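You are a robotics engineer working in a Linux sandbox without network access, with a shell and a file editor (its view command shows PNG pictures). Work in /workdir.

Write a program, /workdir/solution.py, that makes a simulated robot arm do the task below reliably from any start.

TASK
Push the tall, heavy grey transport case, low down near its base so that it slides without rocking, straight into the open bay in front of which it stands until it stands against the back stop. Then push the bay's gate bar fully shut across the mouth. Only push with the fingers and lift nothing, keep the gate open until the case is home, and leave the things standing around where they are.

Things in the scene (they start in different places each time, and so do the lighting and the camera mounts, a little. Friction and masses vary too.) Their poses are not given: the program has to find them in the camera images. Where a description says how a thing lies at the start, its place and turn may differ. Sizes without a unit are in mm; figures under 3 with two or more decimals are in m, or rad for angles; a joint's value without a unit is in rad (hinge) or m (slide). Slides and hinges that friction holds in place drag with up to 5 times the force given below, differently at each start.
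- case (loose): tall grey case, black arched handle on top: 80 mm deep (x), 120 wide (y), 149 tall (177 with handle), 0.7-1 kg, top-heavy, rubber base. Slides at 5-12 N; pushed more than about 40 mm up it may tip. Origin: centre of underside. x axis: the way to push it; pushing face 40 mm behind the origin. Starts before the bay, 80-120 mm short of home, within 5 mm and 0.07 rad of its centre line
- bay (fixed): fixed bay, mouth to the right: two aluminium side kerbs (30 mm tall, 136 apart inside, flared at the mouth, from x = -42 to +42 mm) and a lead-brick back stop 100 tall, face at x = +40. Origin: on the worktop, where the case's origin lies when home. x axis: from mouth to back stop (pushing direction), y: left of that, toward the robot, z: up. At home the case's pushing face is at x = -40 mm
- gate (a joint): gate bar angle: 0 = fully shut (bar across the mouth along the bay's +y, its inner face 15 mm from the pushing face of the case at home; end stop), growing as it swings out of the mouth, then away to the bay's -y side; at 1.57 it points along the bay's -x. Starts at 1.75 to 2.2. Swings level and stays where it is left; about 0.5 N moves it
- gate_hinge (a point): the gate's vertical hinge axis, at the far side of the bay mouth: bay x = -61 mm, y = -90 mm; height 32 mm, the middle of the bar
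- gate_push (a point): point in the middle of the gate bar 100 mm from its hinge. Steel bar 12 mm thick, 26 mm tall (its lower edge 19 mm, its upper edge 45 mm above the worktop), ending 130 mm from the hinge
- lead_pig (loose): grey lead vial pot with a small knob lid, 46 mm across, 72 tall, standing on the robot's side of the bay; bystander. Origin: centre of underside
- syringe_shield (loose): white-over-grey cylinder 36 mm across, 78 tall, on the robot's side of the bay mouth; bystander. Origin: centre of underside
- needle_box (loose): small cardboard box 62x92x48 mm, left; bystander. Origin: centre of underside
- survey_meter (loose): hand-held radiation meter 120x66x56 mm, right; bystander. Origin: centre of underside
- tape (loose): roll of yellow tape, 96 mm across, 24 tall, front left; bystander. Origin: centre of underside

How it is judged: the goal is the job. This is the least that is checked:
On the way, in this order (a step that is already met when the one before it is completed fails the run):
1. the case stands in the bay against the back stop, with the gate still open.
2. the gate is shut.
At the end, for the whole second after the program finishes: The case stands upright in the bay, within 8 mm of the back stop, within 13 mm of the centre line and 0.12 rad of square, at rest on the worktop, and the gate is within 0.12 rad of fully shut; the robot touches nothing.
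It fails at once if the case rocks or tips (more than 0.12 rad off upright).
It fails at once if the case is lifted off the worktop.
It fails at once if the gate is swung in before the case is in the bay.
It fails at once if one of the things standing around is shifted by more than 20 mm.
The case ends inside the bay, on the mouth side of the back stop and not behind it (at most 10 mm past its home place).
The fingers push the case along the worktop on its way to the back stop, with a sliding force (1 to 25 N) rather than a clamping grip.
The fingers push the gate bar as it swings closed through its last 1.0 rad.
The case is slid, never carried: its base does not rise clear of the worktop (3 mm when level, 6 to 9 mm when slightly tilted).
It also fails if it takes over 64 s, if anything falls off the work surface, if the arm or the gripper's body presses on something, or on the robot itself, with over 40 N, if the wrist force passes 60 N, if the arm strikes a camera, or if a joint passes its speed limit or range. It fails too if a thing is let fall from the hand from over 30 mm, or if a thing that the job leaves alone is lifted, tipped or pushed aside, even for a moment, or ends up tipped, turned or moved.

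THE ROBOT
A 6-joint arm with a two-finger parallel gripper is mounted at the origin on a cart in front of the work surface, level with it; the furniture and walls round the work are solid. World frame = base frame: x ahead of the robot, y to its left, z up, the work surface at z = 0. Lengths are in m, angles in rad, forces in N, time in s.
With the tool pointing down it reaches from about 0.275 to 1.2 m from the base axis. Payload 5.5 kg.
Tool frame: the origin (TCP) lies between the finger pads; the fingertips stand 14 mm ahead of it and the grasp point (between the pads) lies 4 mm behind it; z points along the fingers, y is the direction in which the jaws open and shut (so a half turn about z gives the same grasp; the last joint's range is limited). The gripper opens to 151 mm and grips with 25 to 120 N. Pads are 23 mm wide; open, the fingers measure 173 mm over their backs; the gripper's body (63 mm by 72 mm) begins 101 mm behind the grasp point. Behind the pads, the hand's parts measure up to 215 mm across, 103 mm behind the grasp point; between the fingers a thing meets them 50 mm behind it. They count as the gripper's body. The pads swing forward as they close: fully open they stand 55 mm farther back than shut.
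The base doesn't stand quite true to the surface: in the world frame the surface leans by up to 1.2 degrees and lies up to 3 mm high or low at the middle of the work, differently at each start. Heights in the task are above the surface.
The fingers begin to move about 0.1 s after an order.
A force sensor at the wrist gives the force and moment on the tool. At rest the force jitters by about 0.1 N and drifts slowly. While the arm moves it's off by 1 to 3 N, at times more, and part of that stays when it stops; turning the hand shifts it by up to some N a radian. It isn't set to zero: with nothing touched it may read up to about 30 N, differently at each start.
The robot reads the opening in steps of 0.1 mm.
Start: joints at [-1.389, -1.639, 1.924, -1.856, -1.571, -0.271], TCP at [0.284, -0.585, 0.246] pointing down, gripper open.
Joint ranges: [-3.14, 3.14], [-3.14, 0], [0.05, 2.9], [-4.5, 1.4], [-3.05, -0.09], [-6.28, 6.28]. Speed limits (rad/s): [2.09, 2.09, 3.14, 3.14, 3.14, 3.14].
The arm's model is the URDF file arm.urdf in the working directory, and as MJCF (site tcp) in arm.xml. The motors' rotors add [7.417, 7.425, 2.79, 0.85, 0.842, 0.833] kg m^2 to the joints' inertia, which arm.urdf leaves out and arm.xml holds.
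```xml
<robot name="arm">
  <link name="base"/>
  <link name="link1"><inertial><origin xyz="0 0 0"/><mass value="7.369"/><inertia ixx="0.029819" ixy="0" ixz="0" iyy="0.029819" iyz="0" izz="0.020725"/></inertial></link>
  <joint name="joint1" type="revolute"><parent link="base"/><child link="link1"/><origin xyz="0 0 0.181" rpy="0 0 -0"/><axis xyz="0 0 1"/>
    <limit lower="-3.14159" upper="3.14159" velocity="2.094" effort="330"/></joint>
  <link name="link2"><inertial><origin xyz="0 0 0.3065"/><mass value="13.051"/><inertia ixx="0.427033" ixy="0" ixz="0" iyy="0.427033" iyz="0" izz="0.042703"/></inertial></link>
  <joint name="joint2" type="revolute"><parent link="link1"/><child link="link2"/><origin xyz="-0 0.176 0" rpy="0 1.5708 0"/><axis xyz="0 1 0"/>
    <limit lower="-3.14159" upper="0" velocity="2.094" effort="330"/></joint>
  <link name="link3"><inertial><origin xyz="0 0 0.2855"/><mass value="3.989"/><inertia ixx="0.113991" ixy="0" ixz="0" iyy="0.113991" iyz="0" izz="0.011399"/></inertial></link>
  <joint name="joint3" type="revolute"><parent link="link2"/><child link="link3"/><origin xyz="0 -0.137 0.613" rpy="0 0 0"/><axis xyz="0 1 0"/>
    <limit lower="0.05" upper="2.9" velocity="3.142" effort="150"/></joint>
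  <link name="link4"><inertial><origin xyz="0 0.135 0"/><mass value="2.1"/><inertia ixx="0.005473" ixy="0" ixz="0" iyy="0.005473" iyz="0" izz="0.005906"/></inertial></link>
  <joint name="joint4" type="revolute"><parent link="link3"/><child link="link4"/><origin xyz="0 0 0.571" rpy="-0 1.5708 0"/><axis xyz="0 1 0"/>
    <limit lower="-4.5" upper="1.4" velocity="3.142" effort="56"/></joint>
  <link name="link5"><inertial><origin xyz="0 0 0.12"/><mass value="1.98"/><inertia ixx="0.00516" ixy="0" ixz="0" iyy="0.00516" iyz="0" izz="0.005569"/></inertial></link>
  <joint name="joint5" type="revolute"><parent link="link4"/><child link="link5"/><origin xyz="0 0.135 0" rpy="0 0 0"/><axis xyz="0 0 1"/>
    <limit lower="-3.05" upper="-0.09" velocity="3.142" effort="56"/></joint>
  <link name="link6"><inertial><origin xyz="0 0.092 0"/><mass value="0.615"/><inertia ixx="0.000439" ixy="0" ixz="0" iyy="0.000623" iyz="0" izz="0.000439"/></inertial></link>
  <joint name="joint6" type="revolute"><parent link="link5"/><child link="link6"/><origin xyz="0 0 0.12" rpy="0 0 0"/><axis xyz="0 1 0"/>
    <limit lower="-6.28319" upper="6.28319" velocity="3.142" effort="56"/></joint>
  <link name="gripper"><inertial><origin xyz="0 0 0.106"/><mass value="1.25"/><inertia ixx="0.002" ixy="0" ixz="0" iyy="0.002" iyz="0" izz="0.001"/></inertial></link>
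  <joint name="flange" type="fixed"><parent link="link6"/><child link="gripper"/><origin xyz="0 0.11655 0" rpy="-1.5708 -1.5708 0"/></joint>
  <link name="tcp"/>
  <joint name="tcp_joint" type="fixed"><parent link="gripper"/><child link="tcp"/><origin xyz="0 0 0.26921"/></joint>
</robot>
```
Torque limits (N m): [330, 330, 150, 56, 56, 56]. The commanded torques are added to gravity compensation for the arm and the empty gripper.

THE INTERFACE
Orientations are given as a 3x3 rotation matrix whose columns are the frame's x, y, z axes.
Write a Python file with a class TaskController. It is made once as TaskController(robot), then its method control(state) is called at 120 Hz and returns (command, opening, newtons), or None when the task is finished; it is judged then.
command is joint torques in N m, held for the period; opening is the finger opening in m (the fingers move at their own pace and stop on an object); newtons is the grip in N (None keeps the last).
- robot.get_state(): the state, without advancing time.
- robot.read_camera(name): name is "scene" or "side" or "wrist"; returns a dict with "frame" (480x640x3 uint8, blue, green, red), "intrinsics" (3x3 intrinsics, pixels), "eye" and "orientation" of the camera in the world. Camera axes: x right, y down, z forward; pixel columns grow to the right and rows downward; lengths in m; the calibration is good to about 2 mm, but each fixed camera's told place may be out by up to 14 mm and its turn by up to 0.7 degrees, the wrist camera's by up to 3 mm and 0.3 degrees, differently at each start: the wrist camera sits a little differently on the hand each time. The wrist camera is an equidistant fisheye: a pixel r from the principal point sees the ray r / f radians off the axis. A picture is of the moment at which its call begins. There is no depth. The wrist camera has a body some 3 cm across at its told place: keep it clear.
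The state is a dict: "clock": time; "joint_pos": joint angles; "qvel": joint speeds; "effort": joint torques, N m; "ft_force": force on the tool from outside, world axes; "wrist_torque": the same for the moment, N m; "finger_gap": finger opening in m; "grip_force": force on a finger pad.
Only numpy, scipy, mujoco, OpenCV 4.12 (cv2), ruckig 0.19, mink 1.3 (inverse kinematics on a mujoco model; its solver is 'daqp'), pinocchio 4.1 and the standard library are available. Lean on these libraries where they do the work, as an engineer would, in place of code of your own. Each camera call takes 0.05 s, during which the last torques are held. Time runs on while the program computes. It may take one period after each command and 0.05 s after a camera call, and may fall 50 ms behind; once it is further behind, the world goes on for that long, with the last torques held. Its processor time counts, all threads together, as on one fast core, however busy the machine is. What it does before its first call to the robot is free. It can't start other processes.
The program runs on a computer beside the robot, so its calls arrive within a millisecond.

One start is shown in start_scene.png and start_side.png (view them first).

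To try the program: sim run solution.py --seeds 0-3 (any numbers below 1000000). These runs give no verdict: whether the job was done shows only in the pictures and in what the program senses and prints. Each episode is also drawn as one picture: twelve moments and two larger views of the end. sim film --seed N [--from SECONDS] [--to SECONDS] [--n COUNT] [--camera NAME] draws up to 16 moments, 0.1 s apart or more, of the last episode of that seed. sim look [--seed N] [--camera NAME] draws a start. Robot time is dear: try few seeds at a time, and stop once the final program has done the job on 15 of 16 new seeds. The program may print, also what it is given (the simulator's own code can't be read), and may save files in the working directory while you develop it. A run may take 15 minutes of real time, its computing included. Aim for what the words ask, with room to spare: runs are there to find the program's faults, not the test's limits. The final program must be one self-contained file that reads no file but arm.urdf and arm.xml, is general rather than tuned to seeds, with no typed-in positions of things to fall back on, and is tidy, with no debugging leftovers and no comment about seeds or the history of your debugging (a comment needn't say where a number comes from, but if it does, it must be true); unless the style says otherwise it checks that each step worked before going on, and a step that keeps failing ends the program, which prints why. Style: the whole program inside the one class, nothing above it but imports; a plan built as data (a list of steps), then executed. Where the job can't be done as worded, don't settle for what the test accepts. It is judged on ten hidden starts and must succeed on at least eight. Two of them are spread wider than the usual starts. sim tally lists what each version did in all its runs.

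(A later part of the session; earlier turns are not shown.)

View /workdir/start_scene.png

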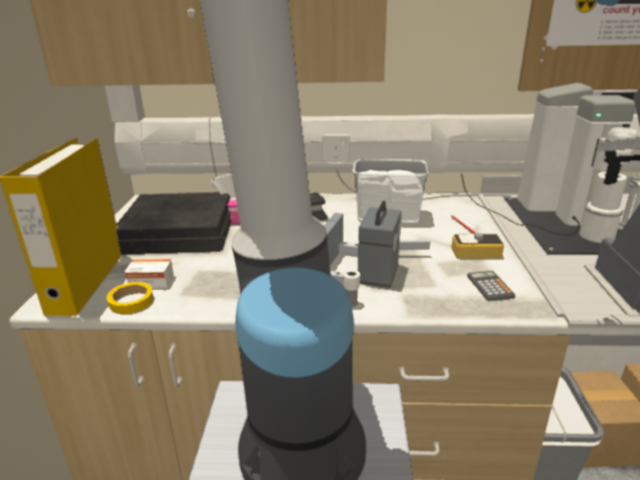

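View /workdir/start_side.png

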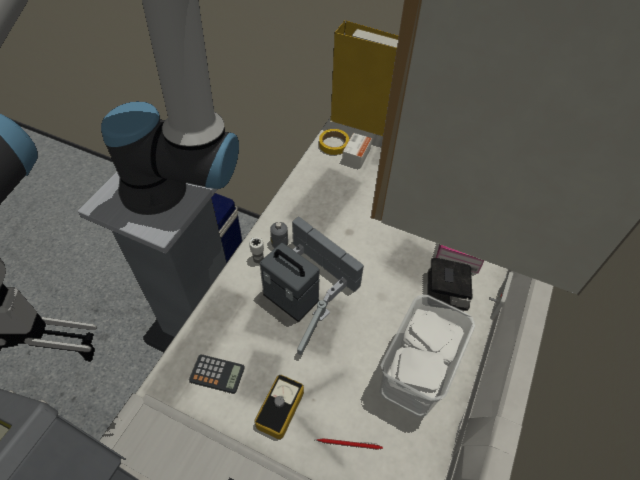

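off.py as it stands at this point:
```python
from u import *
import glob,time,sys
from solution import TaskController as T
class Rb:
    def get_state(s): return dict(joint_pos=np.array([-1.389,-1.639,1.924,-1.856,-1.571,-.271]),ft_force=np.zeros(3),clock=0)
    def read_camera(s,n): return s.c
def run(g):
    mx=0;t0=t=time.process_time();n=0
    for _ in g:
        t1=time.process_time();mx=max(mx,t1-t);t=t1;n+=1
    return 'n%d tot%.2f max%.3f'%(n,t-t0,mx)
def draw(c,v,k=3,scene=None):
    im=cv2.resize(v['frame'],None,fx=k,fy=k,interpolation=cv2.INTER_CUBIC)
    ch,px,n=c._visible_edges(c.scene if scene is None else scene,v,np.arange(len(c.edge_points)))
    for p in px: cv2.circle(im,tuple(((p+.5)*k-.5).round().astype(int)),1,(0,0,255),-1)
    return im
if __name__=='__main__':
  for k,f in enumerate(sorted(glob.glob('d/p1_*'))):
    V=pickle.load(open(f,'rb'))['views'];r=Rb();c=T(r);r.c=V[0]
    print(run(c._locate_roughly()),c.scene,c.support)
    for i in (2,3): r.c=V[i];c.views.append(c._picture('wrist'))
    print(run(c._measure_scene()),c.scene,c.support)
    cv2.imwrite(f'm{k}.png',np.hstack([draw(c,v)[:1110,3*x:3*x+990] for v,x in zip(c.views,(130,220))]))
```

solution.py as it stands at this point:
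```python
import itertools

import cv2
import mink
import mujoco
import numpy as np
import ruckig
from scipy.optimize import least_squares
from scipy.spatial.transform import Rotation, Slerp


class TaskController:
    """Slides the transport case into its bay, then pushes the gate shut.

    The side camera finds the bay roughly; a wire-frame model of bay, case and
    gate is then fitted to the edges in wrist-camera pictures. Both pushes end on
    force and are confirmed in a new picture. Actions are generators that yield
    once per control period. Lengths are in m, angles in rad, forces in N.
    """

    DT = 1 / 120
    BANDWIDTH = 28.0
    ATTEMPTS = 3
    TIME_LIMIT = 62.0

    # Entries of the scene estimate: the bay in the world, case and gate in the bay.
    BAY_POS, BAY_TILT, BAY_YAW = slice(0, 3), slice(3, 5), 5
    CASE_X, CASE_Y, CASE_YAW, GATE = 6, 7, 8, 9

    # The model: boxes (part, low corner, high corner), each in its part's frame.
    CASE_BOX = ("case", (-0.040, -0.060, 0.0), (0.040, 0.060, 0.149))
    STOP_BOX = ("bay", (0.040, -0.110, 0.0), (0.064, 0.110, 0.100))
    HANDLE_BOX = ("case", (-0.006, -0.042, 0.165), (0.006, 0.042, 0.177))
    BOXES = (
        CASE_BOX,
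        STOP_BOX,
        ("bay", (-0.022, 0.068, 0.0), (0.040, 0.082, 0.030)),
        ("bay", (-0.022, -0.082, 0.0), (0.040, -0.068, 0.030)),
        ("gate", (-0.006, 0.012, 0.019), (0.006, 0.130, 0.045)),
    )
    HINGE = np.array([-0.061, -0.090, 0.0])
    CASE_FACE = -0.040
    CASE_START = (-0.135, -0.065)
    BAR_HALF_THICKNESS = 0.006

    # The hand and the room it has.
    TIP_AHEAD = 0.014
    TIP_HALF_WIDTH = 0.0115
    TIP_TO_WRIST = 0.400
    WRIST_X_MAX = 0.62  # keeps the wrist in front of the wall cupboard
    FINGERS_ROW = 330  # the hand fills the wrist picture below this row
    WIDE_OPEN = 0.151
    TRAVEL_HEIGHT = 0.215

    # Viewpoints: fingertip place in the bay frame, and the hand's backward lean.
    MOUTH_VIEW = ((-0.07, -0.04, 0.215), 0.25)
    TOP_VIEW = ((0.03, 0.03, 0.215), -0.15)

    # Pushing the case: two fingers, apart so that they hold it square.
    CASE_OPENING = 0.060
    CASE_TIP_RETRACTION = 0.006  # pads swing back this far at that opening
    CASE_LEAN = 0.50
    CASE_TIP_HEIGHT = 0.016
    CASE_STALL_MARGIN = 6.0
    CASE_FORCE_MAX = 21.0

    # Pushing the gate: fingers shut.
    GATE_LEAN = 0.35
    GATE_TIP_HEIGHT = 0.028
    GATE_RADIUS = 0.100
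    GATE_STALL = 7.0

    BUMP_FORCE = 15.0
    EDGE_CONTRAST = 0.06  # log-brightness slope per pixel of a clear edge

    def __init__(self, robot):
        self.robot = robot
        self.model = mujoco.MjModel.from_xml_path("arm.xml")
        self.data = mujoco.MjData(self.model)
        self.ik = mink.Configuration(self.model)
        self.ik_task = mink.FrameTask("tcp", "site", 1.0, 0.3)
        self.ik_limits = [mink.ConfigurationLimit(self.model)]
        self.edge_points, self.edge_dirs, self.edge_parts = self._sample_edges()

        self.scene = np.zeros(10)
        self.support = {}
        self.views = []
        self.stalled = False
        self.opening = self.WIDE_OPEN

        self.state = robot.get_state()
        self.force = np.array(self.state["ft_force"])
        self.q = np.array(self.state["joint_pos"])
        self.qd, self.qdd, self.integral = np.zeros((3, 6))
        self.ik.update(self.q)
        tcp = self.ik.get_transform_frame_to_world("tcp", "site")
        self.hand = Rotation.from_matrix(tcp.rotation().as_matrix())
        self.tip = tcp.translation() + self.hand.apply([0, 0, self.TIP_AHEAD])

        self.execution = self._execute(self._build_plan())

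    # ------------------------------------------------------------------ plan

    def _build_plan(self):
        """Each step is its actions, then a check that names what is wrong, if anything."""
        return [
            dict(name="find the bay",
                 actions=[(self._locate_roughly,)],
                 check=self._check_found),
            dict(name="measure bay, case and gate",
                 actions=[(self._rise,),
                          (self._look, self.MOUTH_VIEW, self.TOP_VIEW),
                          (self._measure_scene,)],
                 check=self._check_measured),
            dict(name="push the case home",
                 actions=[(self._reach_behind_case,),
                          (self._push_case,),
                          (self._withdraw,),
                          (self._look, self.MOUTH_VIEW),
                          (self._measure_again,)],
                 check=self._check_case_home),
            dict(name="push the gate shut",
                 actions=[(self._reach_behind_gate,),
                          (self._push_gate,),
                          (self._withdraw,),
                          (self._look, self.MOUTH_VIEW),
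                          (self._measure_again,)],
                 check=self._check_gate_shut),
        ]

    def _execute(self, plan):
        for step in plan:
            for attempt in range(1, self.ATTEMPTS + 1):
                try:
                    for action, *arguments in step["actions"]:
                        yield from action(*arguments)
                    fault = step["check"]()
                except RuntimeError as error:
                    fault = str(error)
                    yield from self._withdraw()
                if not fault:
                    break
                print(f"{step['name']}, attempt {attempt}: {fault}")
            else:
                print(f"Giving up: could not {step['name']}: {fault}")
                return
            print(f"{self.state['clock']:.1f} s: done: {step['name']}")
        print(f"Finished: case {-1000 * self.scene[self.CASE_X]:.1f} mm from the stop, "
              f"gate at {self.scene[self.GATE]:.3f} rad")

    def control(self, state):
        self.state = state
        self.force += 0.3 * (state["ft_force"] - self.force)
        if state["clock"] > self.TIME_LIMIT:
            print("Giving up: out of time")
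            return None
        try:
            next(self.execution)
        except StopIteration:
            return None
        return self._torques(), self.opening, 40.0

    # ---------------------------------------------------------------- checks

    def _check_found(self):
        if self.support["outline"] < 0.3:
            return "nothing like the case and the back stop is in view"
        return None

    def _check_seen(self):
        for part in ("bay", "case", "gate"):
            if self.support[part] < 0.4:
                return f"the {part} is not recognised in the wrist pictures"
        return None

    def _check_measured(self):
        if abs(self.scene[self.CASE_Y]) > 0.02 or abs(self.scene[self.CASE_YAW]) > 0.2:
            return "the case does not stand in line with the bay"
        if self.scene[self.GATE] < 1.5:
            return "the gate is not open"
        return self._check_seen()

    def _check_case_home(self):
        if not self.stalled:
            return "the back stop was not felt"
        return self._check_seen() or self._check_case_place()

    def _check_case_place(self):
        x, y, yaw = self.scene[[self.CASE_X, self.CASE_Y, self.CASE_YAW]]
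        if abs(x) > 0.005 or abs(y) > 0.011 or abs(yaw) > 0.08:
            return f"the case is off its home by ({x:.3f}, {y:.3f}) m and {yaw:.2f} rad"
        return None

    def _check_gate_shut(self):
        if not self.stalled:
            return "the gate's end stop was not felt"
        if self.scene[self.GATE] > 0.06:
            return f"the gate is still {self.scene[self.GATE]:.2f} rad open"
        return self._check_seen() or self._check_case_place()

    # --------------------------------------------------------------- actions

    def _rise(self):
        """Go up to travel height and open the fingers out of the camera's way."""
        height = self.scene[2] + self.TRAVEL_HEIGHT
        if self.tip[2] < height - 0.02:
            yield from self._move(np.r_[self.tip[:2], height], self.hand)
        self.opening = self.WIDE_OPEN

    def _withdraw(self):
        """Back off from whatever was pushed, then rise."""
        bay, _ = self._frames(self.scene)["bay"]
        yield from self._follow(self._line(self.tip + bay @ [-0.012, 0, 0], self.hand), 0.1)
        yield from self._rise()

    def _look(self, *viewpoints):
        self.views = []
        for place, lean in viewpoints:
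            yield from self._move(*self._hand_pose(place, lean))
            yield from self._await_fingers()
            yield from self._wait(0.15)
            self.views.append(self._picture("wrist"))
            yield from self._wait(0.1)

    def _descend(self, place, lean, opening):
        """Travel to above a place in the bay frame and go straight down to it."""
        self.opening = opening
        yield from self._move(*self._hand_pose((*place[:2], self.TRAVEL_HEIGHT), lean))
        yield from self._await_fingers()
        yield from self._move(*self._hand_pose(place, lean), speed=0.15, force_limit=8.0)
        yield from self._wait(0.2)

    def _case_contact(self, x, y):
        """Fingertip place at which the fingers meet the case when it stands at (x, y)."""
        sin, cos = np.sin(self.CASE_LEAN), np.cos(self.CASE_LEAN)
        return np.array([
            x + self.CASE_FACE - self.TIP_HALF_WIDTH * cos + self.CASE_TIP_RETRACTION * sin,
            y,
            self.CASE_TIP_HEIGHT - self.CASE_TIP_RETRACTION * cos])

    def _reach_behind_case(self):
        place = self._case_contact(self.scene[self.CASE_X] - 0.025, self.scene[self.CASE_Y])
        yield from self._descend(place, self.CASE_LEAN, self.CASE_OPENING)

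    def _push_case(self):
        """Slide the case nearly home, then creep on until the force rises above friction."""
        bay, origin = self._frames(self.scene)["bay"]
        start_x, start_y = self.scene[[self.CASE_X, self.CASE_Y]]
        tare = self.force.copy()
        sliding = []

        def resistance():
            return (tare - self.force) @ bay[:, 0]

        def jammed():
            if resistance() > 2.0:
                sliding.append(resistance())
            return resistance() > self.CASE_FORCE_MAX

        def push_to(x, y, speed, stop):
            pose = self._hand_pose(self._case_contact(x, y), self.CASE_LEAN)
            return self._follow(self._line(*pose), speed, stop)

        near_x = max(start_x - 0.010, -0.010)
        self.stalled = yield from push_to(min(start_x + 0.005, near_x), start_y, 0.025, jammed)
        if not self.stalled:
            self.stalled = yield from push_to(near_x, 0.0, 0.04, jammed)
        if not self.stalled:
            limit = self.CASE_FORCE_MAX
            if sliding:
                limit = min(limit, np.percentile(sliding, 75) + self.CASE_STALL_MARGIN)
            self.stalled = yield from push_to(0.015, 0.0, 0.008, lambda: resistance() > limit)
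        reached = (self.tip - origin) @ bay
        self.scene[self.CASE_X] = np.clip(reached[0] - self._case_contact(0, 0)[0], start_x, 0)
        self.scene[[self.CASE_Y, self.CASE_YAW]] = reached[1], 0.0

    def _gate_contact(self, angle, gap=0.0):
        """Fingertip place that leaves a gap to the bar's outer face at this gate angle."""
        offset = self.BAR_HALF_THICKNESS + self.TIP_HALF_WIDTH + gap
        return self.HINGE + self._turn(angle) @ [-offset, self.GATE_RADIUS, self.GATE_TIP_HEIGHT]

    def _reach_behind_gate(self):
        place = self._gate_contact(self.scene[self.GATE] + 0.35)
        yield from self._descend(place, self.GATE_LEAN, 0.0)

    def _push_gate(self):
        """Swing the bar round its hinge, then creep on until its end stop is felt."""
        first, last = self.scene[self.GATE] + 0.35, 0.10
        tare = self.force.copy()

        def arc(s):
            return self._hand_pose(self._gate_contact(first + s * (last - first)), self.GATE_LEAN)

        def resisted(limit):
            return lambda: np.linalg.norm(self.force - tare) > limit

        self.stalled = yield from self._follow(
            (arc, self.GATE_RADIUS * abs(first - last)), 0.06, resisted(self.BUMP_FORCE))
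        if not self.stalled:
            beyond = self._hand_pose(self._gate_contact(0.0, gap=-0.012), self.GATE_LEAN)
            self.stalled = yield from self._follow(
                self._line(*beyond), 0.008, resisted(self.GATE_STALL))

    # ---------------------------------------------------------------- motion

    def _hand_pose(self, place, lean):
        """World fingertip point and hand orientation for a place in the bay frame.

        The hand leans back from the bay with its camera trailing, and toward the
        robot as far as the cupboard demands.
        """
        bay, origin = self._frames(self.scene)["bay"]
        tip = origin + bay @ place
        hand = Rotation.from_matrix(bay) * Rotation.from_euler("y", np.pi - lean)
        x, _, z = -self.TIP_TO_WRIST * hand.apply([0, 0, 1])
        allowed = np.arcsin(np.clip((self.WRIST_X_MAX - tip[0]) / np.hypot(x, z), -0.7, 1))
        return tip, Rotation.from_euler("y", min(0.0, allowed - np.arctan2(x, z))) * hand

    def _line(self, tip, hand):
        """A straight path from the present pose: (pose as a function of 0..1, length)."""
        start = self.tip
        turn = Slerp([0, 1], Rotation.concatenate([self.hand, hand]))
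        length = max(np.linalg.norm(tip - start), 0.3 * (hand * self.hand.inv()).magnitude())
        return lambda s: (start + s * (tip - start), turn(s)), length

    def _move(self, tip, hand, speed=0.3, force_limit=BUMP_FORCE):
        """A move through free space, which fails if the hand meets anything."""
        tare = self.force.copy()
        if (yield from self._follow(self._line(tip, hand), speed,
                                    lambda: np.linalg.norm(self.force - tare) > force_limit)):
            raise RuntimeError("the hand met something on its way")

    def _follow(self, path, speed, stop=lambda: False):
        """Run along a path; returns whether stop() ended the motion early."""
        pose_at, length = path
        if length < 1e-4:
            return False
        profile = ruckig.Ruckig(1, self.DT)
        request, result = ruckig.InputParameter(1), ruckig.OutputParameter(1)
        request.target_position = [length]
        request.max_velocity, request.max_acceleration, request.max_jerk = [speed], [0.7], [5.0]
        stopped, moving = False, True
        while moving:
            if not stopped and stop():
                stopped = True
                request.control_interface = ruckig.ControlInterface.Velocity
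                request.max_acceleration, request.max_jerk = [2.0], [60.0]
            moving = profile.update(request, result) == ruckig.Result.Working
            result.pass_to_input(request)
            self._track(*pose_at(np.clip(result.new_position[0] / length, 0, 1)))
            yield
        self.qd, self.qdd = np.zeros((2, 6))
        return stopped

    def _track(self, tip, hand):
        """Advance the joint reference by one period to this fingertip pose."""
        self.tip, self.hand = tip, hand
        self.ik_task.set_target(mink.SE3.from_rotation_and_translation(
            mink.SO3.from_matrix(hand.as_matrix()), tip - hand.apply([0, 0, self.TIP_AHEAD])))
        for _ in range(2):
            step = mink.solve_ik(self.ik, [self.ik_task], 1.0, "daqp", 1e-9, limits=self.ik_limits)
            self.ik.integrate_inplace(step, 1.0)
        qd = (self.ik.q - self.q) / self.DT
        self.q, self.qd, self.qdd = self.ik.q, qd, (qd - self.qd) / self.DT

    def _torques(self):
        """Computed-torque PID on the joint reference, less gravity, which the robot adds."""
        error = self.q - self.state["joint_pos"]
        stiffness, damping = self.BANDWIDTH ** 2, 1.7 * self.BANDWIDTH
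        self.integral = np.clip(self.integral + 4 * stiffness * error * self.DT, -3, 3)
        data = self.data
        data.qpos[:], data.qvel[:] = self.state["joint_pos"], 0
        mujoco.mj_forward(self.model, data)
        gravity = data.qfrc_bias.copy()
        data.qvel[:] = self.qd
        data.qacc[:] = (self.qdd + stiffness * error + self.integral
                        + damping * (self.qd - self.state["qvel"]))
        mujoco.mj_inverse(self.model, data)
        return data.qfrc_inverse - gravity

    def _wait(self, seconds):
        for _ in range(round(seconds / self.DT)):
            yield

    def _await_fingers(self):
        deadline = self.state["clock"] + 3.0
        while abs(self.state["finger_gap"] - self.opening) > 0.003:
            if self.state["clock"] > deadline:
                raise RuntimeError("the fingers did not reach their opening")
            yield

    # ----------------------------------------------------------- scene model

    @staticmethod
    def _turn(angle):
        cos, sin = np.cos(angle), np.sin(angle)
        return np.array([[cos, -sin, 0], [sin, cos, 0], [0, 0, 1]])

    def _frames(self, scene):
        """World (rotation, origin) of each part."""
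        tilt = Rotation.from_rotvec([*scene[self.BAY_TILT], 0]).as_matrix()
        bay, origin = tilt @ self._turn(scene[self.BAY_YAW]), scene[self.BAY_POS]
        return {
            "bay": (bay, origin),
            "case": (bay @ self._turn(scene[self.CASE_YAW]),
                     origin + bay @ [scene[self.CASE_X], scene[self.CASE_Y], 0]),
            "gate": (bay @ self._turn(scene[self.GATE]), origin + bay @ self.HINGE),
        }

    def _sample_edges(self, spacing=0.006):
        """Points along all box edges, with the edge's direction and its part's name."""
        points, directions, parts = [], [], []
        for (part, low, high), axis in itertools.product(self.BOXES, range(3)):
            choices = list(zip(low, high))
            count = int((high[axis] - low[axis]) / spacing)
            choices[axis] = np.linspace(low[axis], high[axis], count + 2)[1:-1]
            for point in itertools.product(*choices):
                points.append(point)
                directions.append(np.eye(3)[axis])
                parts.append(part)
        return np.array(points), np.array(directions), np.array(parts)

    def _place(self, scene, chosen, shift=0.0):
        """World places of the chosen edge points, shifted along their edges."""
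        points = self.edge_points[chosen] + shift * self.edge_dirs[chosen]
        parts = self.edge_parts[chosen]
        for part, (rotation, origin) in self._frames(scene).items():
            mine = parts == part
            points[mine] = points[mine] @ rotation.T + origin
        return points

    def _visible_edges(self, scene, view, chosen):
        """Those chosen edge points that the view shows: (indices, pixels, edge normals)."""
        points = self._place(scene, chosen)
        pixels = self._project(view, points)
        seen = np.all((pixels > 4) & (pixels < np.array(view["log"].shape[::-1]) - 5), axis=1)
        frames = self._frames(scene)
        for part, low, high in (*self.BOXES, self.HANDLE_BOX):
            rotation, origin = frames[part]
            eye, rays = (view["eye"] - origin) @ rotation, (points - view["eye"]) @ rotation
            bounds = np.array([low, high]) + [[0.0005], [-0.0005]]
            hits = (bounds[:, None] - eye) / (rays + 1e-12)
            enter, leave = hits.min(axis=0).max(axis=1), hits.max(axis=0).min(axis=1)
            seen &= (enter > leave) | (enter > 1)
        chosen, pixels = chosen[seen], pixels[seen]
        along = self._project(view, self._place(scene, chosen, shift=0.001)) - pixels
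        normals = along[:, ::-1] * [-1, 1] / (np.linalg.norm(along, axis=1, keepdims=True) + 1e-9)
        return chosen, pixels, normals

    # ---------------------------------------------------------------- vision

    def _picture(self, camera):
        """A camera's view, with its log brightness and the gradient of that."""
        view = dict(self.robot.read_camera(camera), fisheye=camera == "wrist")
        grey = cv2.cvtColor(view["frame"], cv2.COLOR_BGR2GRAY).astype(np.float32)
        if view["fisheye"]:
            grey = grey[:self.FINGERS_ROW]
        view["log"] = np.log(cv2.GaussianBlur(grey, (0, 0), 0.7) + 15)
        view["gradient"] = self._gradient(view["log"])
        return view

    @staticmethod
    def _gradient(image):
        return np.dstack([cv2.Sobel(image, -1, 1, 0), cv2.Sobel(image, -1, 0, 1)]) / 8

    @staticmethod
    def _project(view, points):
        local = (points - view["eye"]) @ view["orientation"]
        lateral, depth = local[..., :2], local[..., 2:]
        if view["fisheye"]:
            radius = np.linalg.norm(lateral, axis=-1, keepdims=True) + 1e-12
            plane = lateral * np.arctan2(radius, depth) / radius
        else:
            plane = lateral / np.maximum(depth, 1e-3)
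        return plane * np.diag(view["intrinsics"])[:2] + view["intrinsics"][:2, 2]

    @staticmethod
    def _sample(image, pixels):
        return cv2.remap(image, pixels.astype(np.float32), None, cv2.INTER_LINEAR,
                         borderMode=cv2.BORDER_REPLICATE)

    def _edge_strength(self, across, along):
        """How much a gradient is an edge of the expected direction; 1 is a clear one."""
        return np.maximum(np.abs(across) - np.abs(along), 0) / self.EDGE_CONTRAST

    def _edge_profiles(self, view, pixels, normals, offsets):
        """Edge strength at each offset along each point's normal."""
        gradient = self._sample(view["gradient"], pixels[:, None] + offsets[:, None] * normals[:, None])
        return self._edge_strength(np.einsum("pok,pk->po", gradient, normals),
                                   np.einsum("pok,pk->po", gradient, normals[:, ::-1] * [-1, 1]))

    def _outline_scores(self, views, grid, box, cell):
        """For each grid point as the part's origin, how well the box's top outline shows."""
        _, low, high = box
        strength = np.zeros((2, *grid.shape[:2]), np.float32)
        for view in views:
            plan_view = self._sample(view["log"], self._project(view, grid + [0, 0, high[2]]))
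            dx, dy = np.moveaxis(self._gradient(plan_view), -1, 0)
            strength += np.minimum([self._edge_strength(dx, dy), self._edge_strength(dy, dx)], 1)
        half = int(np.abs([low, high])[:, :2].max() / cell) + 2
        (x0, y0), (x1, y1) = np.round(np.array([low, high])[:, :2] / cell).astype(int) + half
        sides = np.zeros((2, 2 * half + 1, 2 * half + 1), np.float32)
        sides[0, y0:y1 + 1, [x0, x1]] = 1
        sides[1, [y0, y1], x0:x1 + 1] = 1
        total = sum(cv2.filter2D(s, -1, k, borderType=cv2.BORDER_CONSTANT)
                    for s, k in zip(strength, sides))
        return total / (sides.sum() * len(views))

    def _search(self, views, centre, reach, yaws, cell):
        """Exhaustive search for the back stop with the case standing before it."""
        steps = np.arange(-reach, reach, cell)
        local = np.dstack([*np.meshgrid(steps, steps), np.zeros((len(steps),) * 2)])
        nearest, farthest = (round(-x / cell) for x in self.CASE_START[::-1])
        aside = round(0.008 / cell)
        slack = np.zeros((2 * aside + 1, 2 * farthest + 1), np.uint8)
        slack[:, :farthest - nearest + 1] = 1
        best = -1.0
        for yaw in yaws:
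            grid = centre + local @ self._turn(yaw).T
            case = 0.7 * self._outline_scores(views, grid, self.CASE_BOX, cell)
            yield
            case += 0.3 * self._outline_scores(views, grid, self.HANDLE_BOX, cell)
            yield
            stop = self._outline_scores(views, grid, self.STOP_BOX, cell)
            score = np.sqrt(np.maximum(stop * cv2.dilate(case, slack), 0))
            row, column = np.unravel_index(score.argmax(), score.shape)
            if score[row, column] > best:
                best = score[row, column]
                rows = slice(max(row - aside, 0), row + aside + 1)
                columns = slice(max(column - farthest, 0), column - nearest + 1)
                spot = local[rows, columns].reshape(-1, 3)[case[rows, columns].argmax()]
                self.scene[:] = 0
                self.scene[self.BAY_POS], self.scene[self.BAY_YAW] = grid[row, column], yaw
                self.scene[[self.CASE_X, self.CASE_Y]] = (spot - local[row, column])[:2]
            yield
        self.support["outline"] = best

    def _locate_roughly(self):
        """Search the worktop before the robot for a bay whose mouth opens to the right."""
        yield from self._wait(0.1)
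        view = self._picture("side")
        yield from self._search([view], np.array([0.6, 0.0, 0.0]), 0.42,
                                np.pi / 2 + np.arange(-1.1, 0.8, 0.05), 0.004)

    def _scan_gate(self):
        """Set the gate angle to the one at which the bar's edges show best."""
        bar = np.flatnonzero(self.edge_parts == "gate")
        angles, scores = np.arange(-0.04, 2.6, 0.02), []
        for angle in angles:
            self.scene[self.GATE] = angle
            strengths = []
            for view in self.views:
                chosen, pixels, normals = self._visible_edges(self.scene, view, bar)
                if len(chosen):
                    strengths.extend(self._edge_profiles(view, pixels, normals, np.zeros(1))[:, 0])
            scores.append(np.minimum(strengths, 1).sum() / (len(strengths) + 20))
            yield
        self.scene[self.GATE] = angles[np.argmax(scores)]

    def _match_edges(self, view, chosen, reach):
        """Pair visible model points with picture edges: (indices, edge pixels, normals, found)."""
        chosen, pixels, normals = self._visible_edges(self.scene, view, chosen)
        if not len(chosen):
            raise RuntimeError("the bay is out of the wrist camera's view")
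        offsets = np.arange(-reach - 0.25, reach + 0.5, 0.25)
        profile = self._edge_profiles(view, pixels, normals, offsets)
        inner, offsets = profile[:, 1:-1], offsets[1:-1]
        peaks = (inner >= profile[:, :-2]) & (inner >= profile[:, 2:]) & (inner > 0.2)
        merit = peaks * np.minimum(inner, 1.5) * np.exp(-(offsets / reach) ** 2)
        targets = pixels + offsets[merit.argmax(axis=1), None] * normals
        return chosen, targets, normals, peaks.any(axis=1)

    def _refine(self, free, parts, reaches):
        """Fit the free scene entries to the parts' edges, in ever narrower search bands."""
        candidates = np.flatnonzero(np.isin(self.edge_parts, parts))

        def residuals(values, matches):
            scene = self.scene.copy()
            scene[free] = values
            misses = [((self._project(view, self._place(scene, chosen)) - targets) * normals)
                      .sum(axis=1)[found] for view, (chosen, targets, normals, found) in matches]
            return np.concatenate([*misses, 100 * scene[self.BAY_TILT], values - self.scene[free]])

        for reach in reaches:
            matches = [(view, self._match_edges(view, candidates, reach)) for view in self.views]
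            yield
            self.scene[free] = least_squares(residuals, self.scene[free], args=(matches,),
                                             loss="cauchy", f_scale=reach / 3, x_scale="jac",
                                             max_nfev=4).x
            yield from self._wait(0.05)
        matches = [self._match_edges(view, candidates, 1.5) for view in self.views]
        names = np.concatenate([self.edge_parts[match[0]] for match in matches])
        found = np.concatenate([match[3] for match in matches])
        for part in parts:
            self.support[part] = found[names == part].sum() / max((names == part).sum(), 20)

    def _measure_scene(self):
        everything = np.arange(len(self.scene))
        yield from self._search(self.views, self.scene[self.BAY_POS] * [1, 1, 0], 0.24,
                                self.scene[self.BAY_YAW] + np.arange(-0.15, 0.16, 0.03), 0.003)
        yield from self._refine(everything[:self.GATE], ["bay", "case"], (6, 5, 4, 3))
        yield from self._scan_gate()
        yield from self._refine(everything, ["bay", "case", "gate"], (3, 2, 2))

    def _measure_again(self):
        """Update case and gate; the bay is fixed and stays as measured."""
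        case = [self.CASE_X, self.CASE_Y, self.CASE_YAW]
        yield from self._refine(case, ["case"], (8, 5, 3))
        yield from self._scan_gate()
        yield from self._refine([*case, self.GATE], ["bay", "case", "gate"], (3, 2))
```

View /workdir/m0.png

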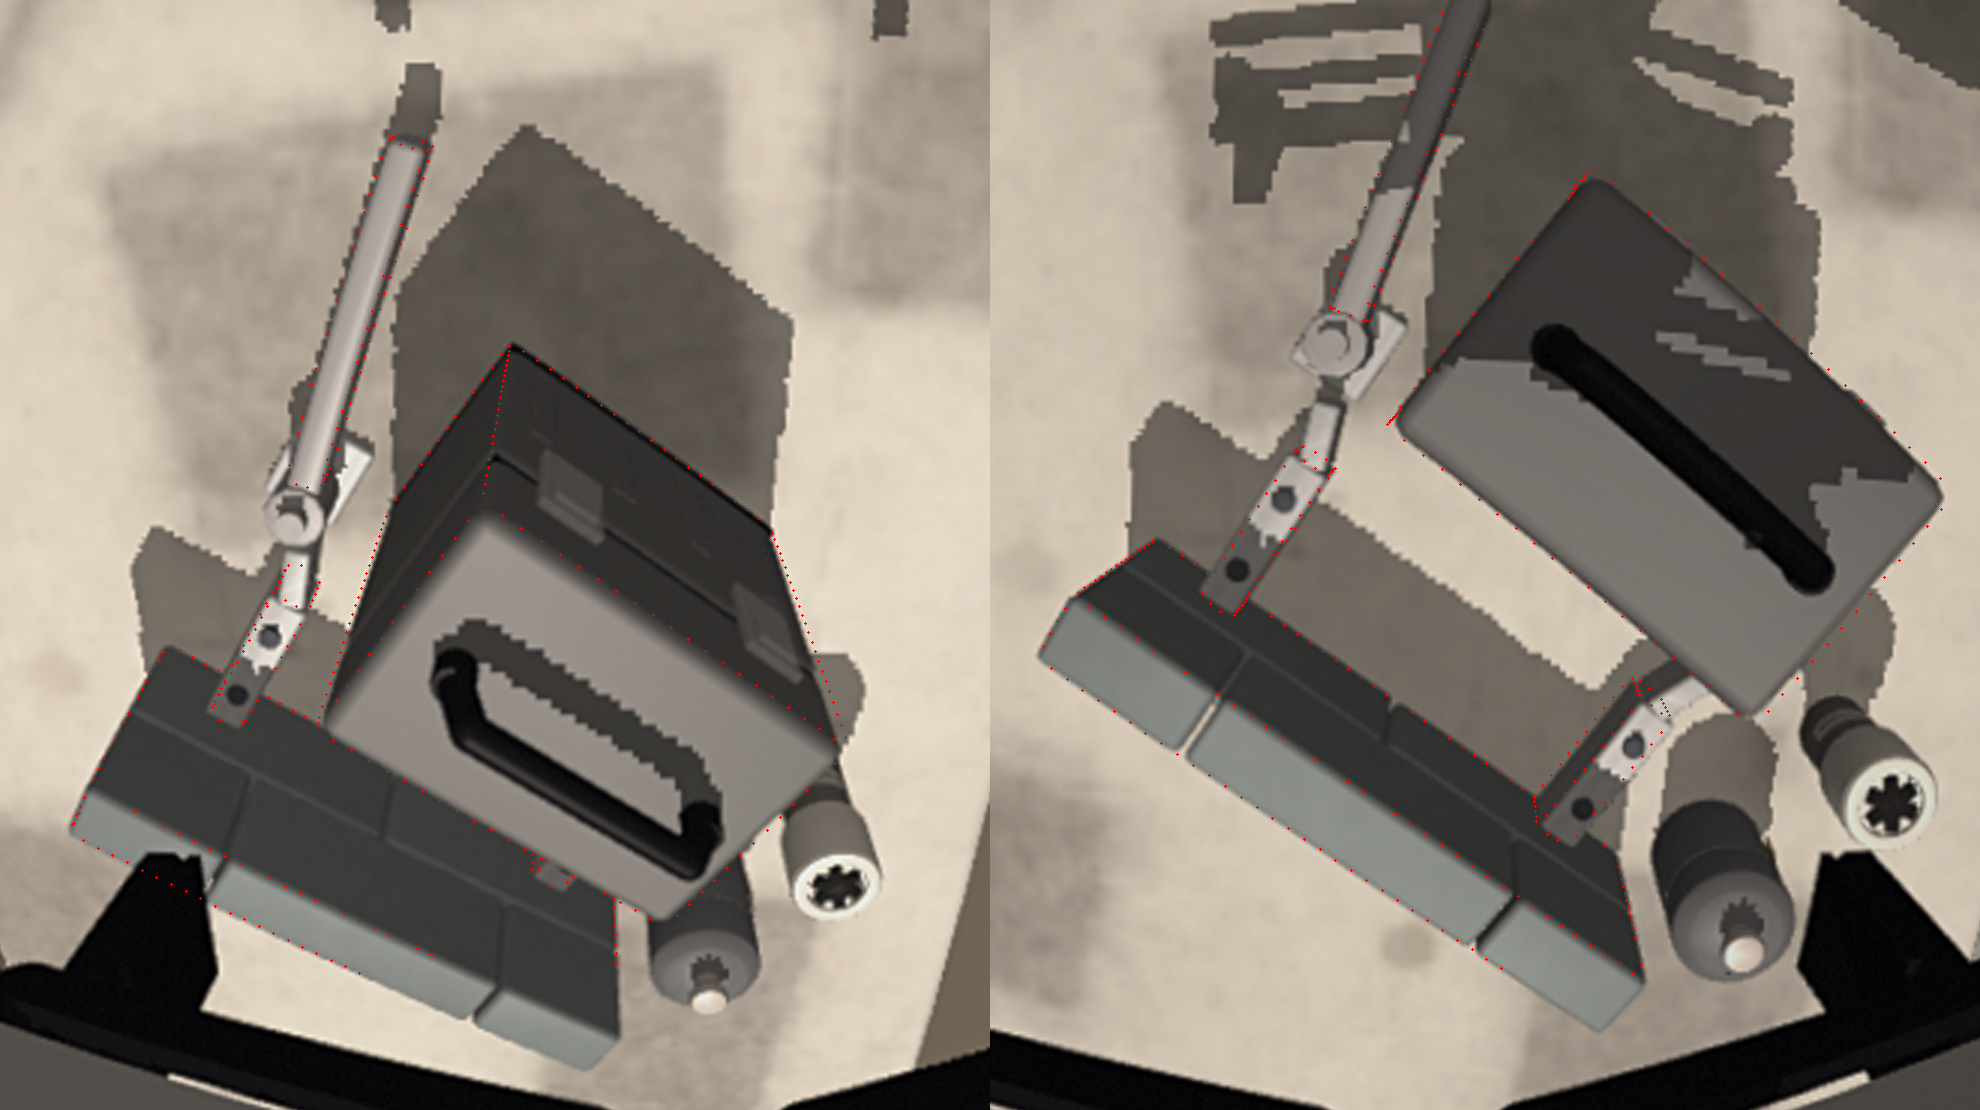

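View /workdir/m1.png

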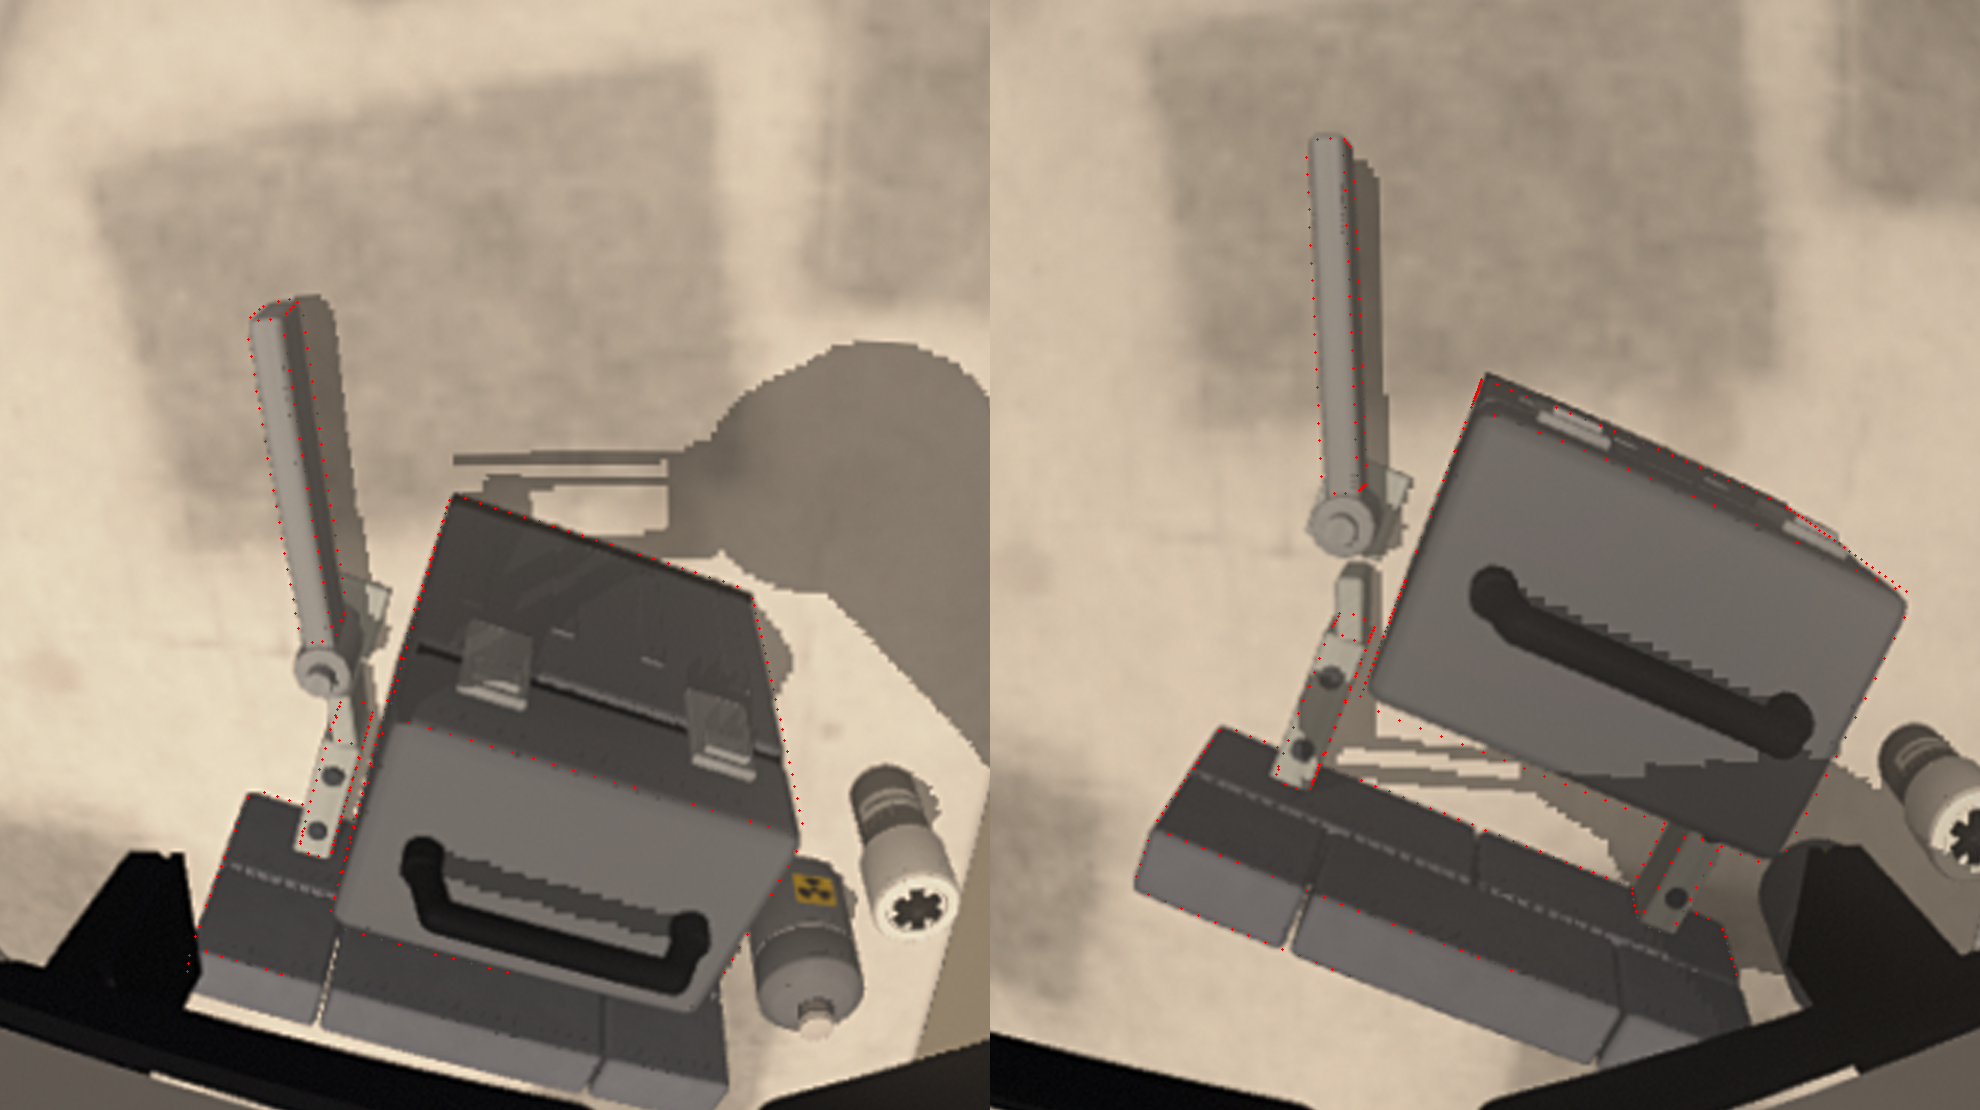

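```bash
cd /workdir; python - <<'E'
s=open('solution.py').read()
s=s.replace('''    CASE_BOX = ("case", (-0.040, -0.060, 0.0), (0.040, 0.060, 0.149))''','''    # The case's box is a little undersize because its edges are rounded.
    CASE_BOX = ("case", (-0.039, -0.059, 0.0), (0.039, 0.059, 0.147))''')
open('solution.py','w').write(s)
E
python off.py
cat > mk.sh <<'E'
sed 's/^class TaskController:/class Base:/' solution.py > dev.py
cat >> dev.py <<'F'

import pickle,os,time
class TaskController(Base):
    def __init__(s,robot):
        s.log=[];s.pics=[];s.fits=[];super().__init__(robot)
    def _picture(s,n):
        v=super()._picture(n);s.pics.append({k:v[k] for k in('frame','eye','orientation','intrinsics','fisheye')});return v
    def rep(s,t):
        np.set_printoptions(precision=4,suppress=True,linewidth=160)
        print(t,s.scene,{k:round(float(v),2) for k,v in s.support.items()});s.fits.append((t,len(s.pics),s.scene.copy()))
    def _locate_roughly(s): yield from super()._locate_roughly();s.rep('rough')
    def _measure_scene(s): yield from super()._measure_scene();s.rep('meas')
    def _measure_again(s): yield from super()._measure_again();s.rep('again')
    def _push_case(s):
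        t=s.force.copy();yield from super()._push_case();b,o=s._frames(s.scene)['bay'];print('case stall',s.stalled,(s.tip-o)@b-s._case_contact(0,0),(s.force-t)@b)
    def _push_gate(s):
        t=s.force.copy();yield from super()._push_gate();b,o=s._frames(s.scene)['bay'];print('gate stall',s.stalled,(s.tip-o)@b-s._gate_contact(0),(s.force-t)@b)
    def control(s,st):
        r=super().control(st)
        s.log.append(np.r_[st['clock'],s.tip,st['ft_force'],st['joint_pos'],s.q,st['wrist_torque']])
        if r is None: pickle.dump(dict(log=np.array(s.log),pics=s.pics,fits=s.fits),open('d/r_%.4f_%.4f.pkl'%tuple(s.scene[:2]),'wb'))
        return r
F
E
sh mk.sh; sim run dev.py --seeds 1-2
```

```text
n126 tot0.76 max0.017 [ 0.5786 -0.0242  0.      0.      0.      0.9708 -0.1    -0.004   0.      0.    ] {'outline': np.float32(0.8279201)}
n214 tot0.53 max0.017 [ 0.5664 -0.0293 -0.0004  0.0135 -0.0053  0.9882 -0.0967  0.0013 -0.0594  1.8001] {'outline': np.float32(0.7462374), 'bay': np.float64(0.9038961038961039), 'case': np.float64(0.9689655172413794), 'gate': np.float64(0.8768115942028986)}
n126 tot0.83 max0.012 [ 0.5496  0.004   0.      0.      0.      1.1708 -0.08   -0.008   0.      0.    ] {'outline': np.float32(0.79591405)}
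n214 tot0.49 max0.018 [ 0.5393  0.0183  0.0017  0.0066  0.0204  1.2266 -0.0842 -0.0054  0.0069  1.9649] {'outline': np.float32(0.5283024), 'bay': np.float64(0.8837209302325582), 'case': np.float64(0.96), 'gate': np.float64(0.9861111111111112)}
seed 1: ran (32.14 s)
  peaks (forces smoothed over 0.04 s; joint_speed as a share of its limit): {'wrist_N': 9.82, 'joint_speed': 0.65}
  printed:
    rough [ 0.5496  0.004   0.      0.      0.      1.1708 -0.08   -0.008   0.      0.    ] {'outline': 0.79}
    1.1 s: done: find the bay
    meas [ 0.5406  0.0177  0.0005  0.0077  0.0119  1.2283 -0.0836 -0.0045 -0.0072  1.9637] {'outline': 0.83, 'bay': 0.87, 'case': 0.97, 'gate': 0.91}
    7.0 s: done: measure bay, case and gate
    case stall True [-0.0022 -0.      0.    ] [-9.6341  2.6455  1.6278]
    again [ 0.5406  0.0177  0.0005  0.0077  0.0119  1.2283 -0.0009  0.0002 -0.0028  1.9613] {'outline': 0.83, 'bay': 0.88, 'case': 0.97, 'gate': 0.93}
    18.6 s: done: push the case home
    gate stall True [-0.0017 -0.0014  0.    ] [-7.116  -0.9812  0.6392]
    again [ 0.5406  0.0177  0.0005  0.0077  0.0119  1.2283 -0.0006  0.0001 -0.0086  0.0096] {'outline': 0.83, 'bay': 0.88, 'case': 0.97, 'gate': 0.83}
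    30.8 s: done: push the gate shut
    Finished: case 0.6 mm from the stop, gate at 0.010 rad
seed 2: ran (31.89 s)
  peaks (forces smoothed over 0.04 s; joint_speed as a share of its limit): {'wrist_N': 10.09, 'joint_speed': 0.67}
  printed:
    rough [ 0.5786 -0.0242  0.      0.      0.      0.9708 -0.1    -0.004   0.      0.    ] {'outline': 0.83}
    1.1 s: done: find the bay
    meas [ 0.5685 -0.0281 -0.001   0.0197 -0.0036  0.9896 -0.0971  0.0015 -0.0633  1.7984] {'outline': 0.81, 'bay': 0.91, 'case': 0.95, 'gate': 0.89}
    6.9 s: done: measure bay, case and gate
    case stall True [-0.0033 -0.      0.    ] [-9.922   1.9074  2.8561]
    again [ 0.5685 -0.0281 -0.001   0.0197 -0.0036  0.9896 -0.0009  0.0025 -0.002   1.7993] {'outline': 0.81, 'bay': 0.85, 'case': 0.99, 'gate': 0.95}
    18.8 s: done: push the case home
    gate stall True [-0.003  -0.0015  0.    ] [-6.9258 -1.0615  1.7128]
    again [ 0.5685 -0.0281 -0.001   0.0197 -0.0036  0.9896 -0.0008  0.0026 -0.      0.0152] {'outline': 0.81, 'bay': 0.84, 'case': 1.0, 'gate': 0.8}
    30.6 s: done: push the gate shut
    Finished: case 0.8 mm from the stop, gate at 0.015 rad
seed 1 drawn, picture: /workdir/pics/film_5_1.png
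seed 2 drawn, picture: /workdir/pics/film_5_2.png
2 run
```

View /workdir/pics/film_5_2.png

```bash
cd /workdir; cat > an.py <<'E'
from off import *
import os
def plot(fs):
    rows=[]
    for f in fs:
        D=pickle.load(open(f,'rb'));L=D['log'];c=T(Rb());c.scene=D['fits'][-1][2];b,o=c._frames(c.scene)['bay']
        F=(L[:,4:7]-L[np.searchsorted(L[:,0],6.5),4:7])@b;P=(L[:,1:4]-o)@b
        im=np.full((300,1800,3),255,'u1');t=L[:,0]*50
        for y in range(-20,11,5): cv2.line(im,(0,100-y*9),(1800,100-y*9),(220,)*3)
        for k,col in enumerate([(0,0,255),(0,160,0),(255,0,0)]): cv2.polylines(im,[np.c_[t,100-9*F[:,k]].astype('i4')],0,col)
        cv2.polylines(im,[np.c_[t,290-1000*P[:,2]].astype('i4')],0,(0,0,0));cv2.polylines(im,[np.c_[t,100-1000*P[:,0]].astype('i4')],0,(200,0,200))
        cv2.putText(im,f,(0,15),0,.5,0);rows.append(im)
    cv2.imwrite('m.png',np.vstack(rows))
if __name__=='__main__': plot(sorted(glob.glob('d/r_*'),key=os.path.getmtime)[-int(sys.argv[1]):])
E
python an.py 2; sim film --seed 2 --from 9 --to 28 --n 16 --camera scene
```

View /workdir/m.png

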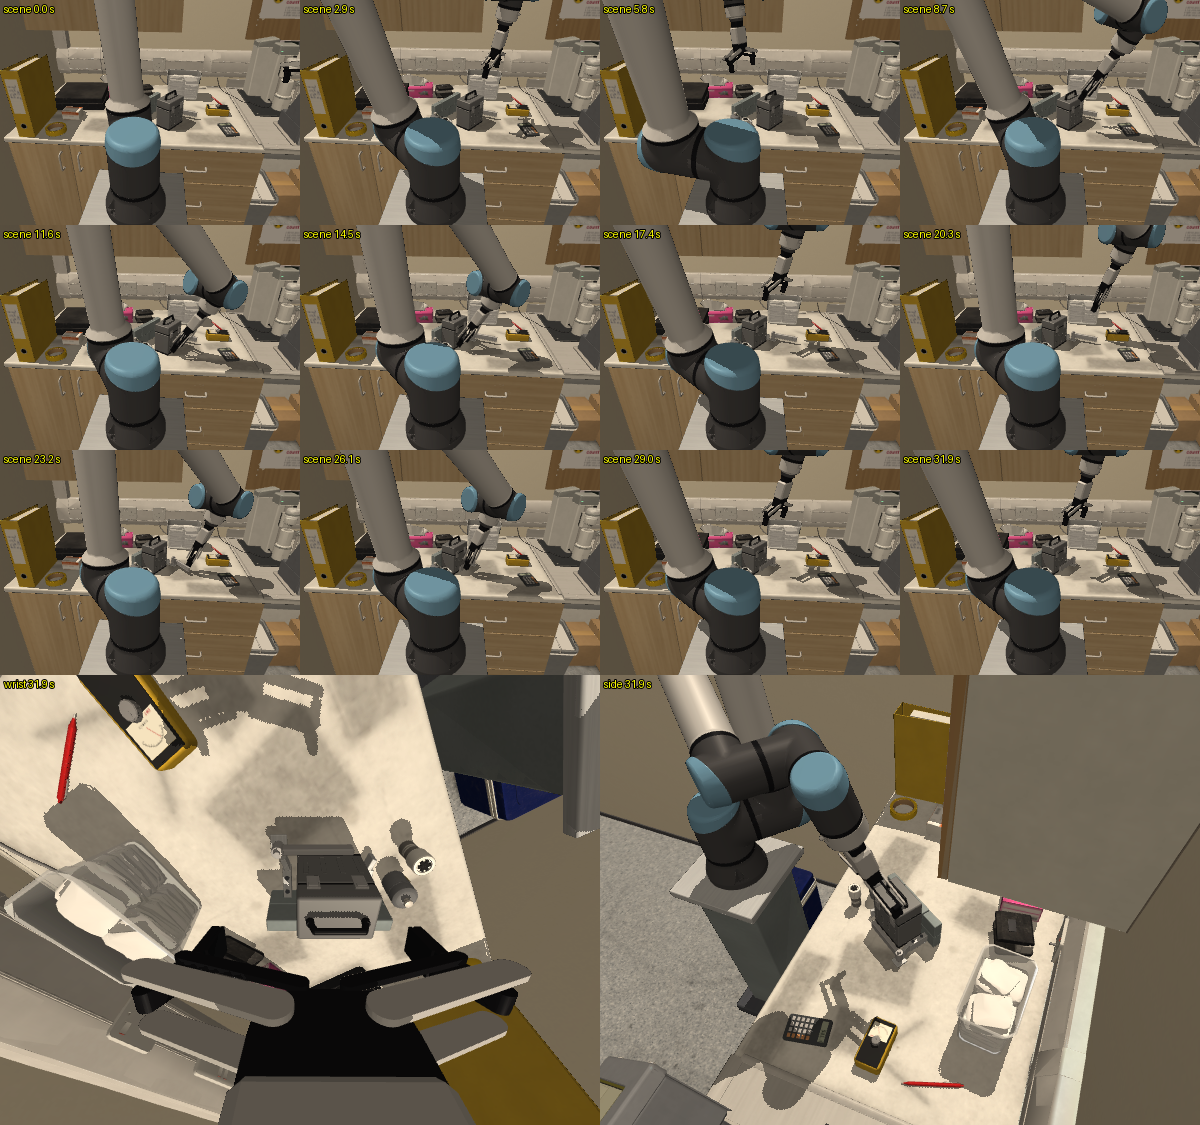

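```text
picture: /workdir/pics/part_0_2.png
```

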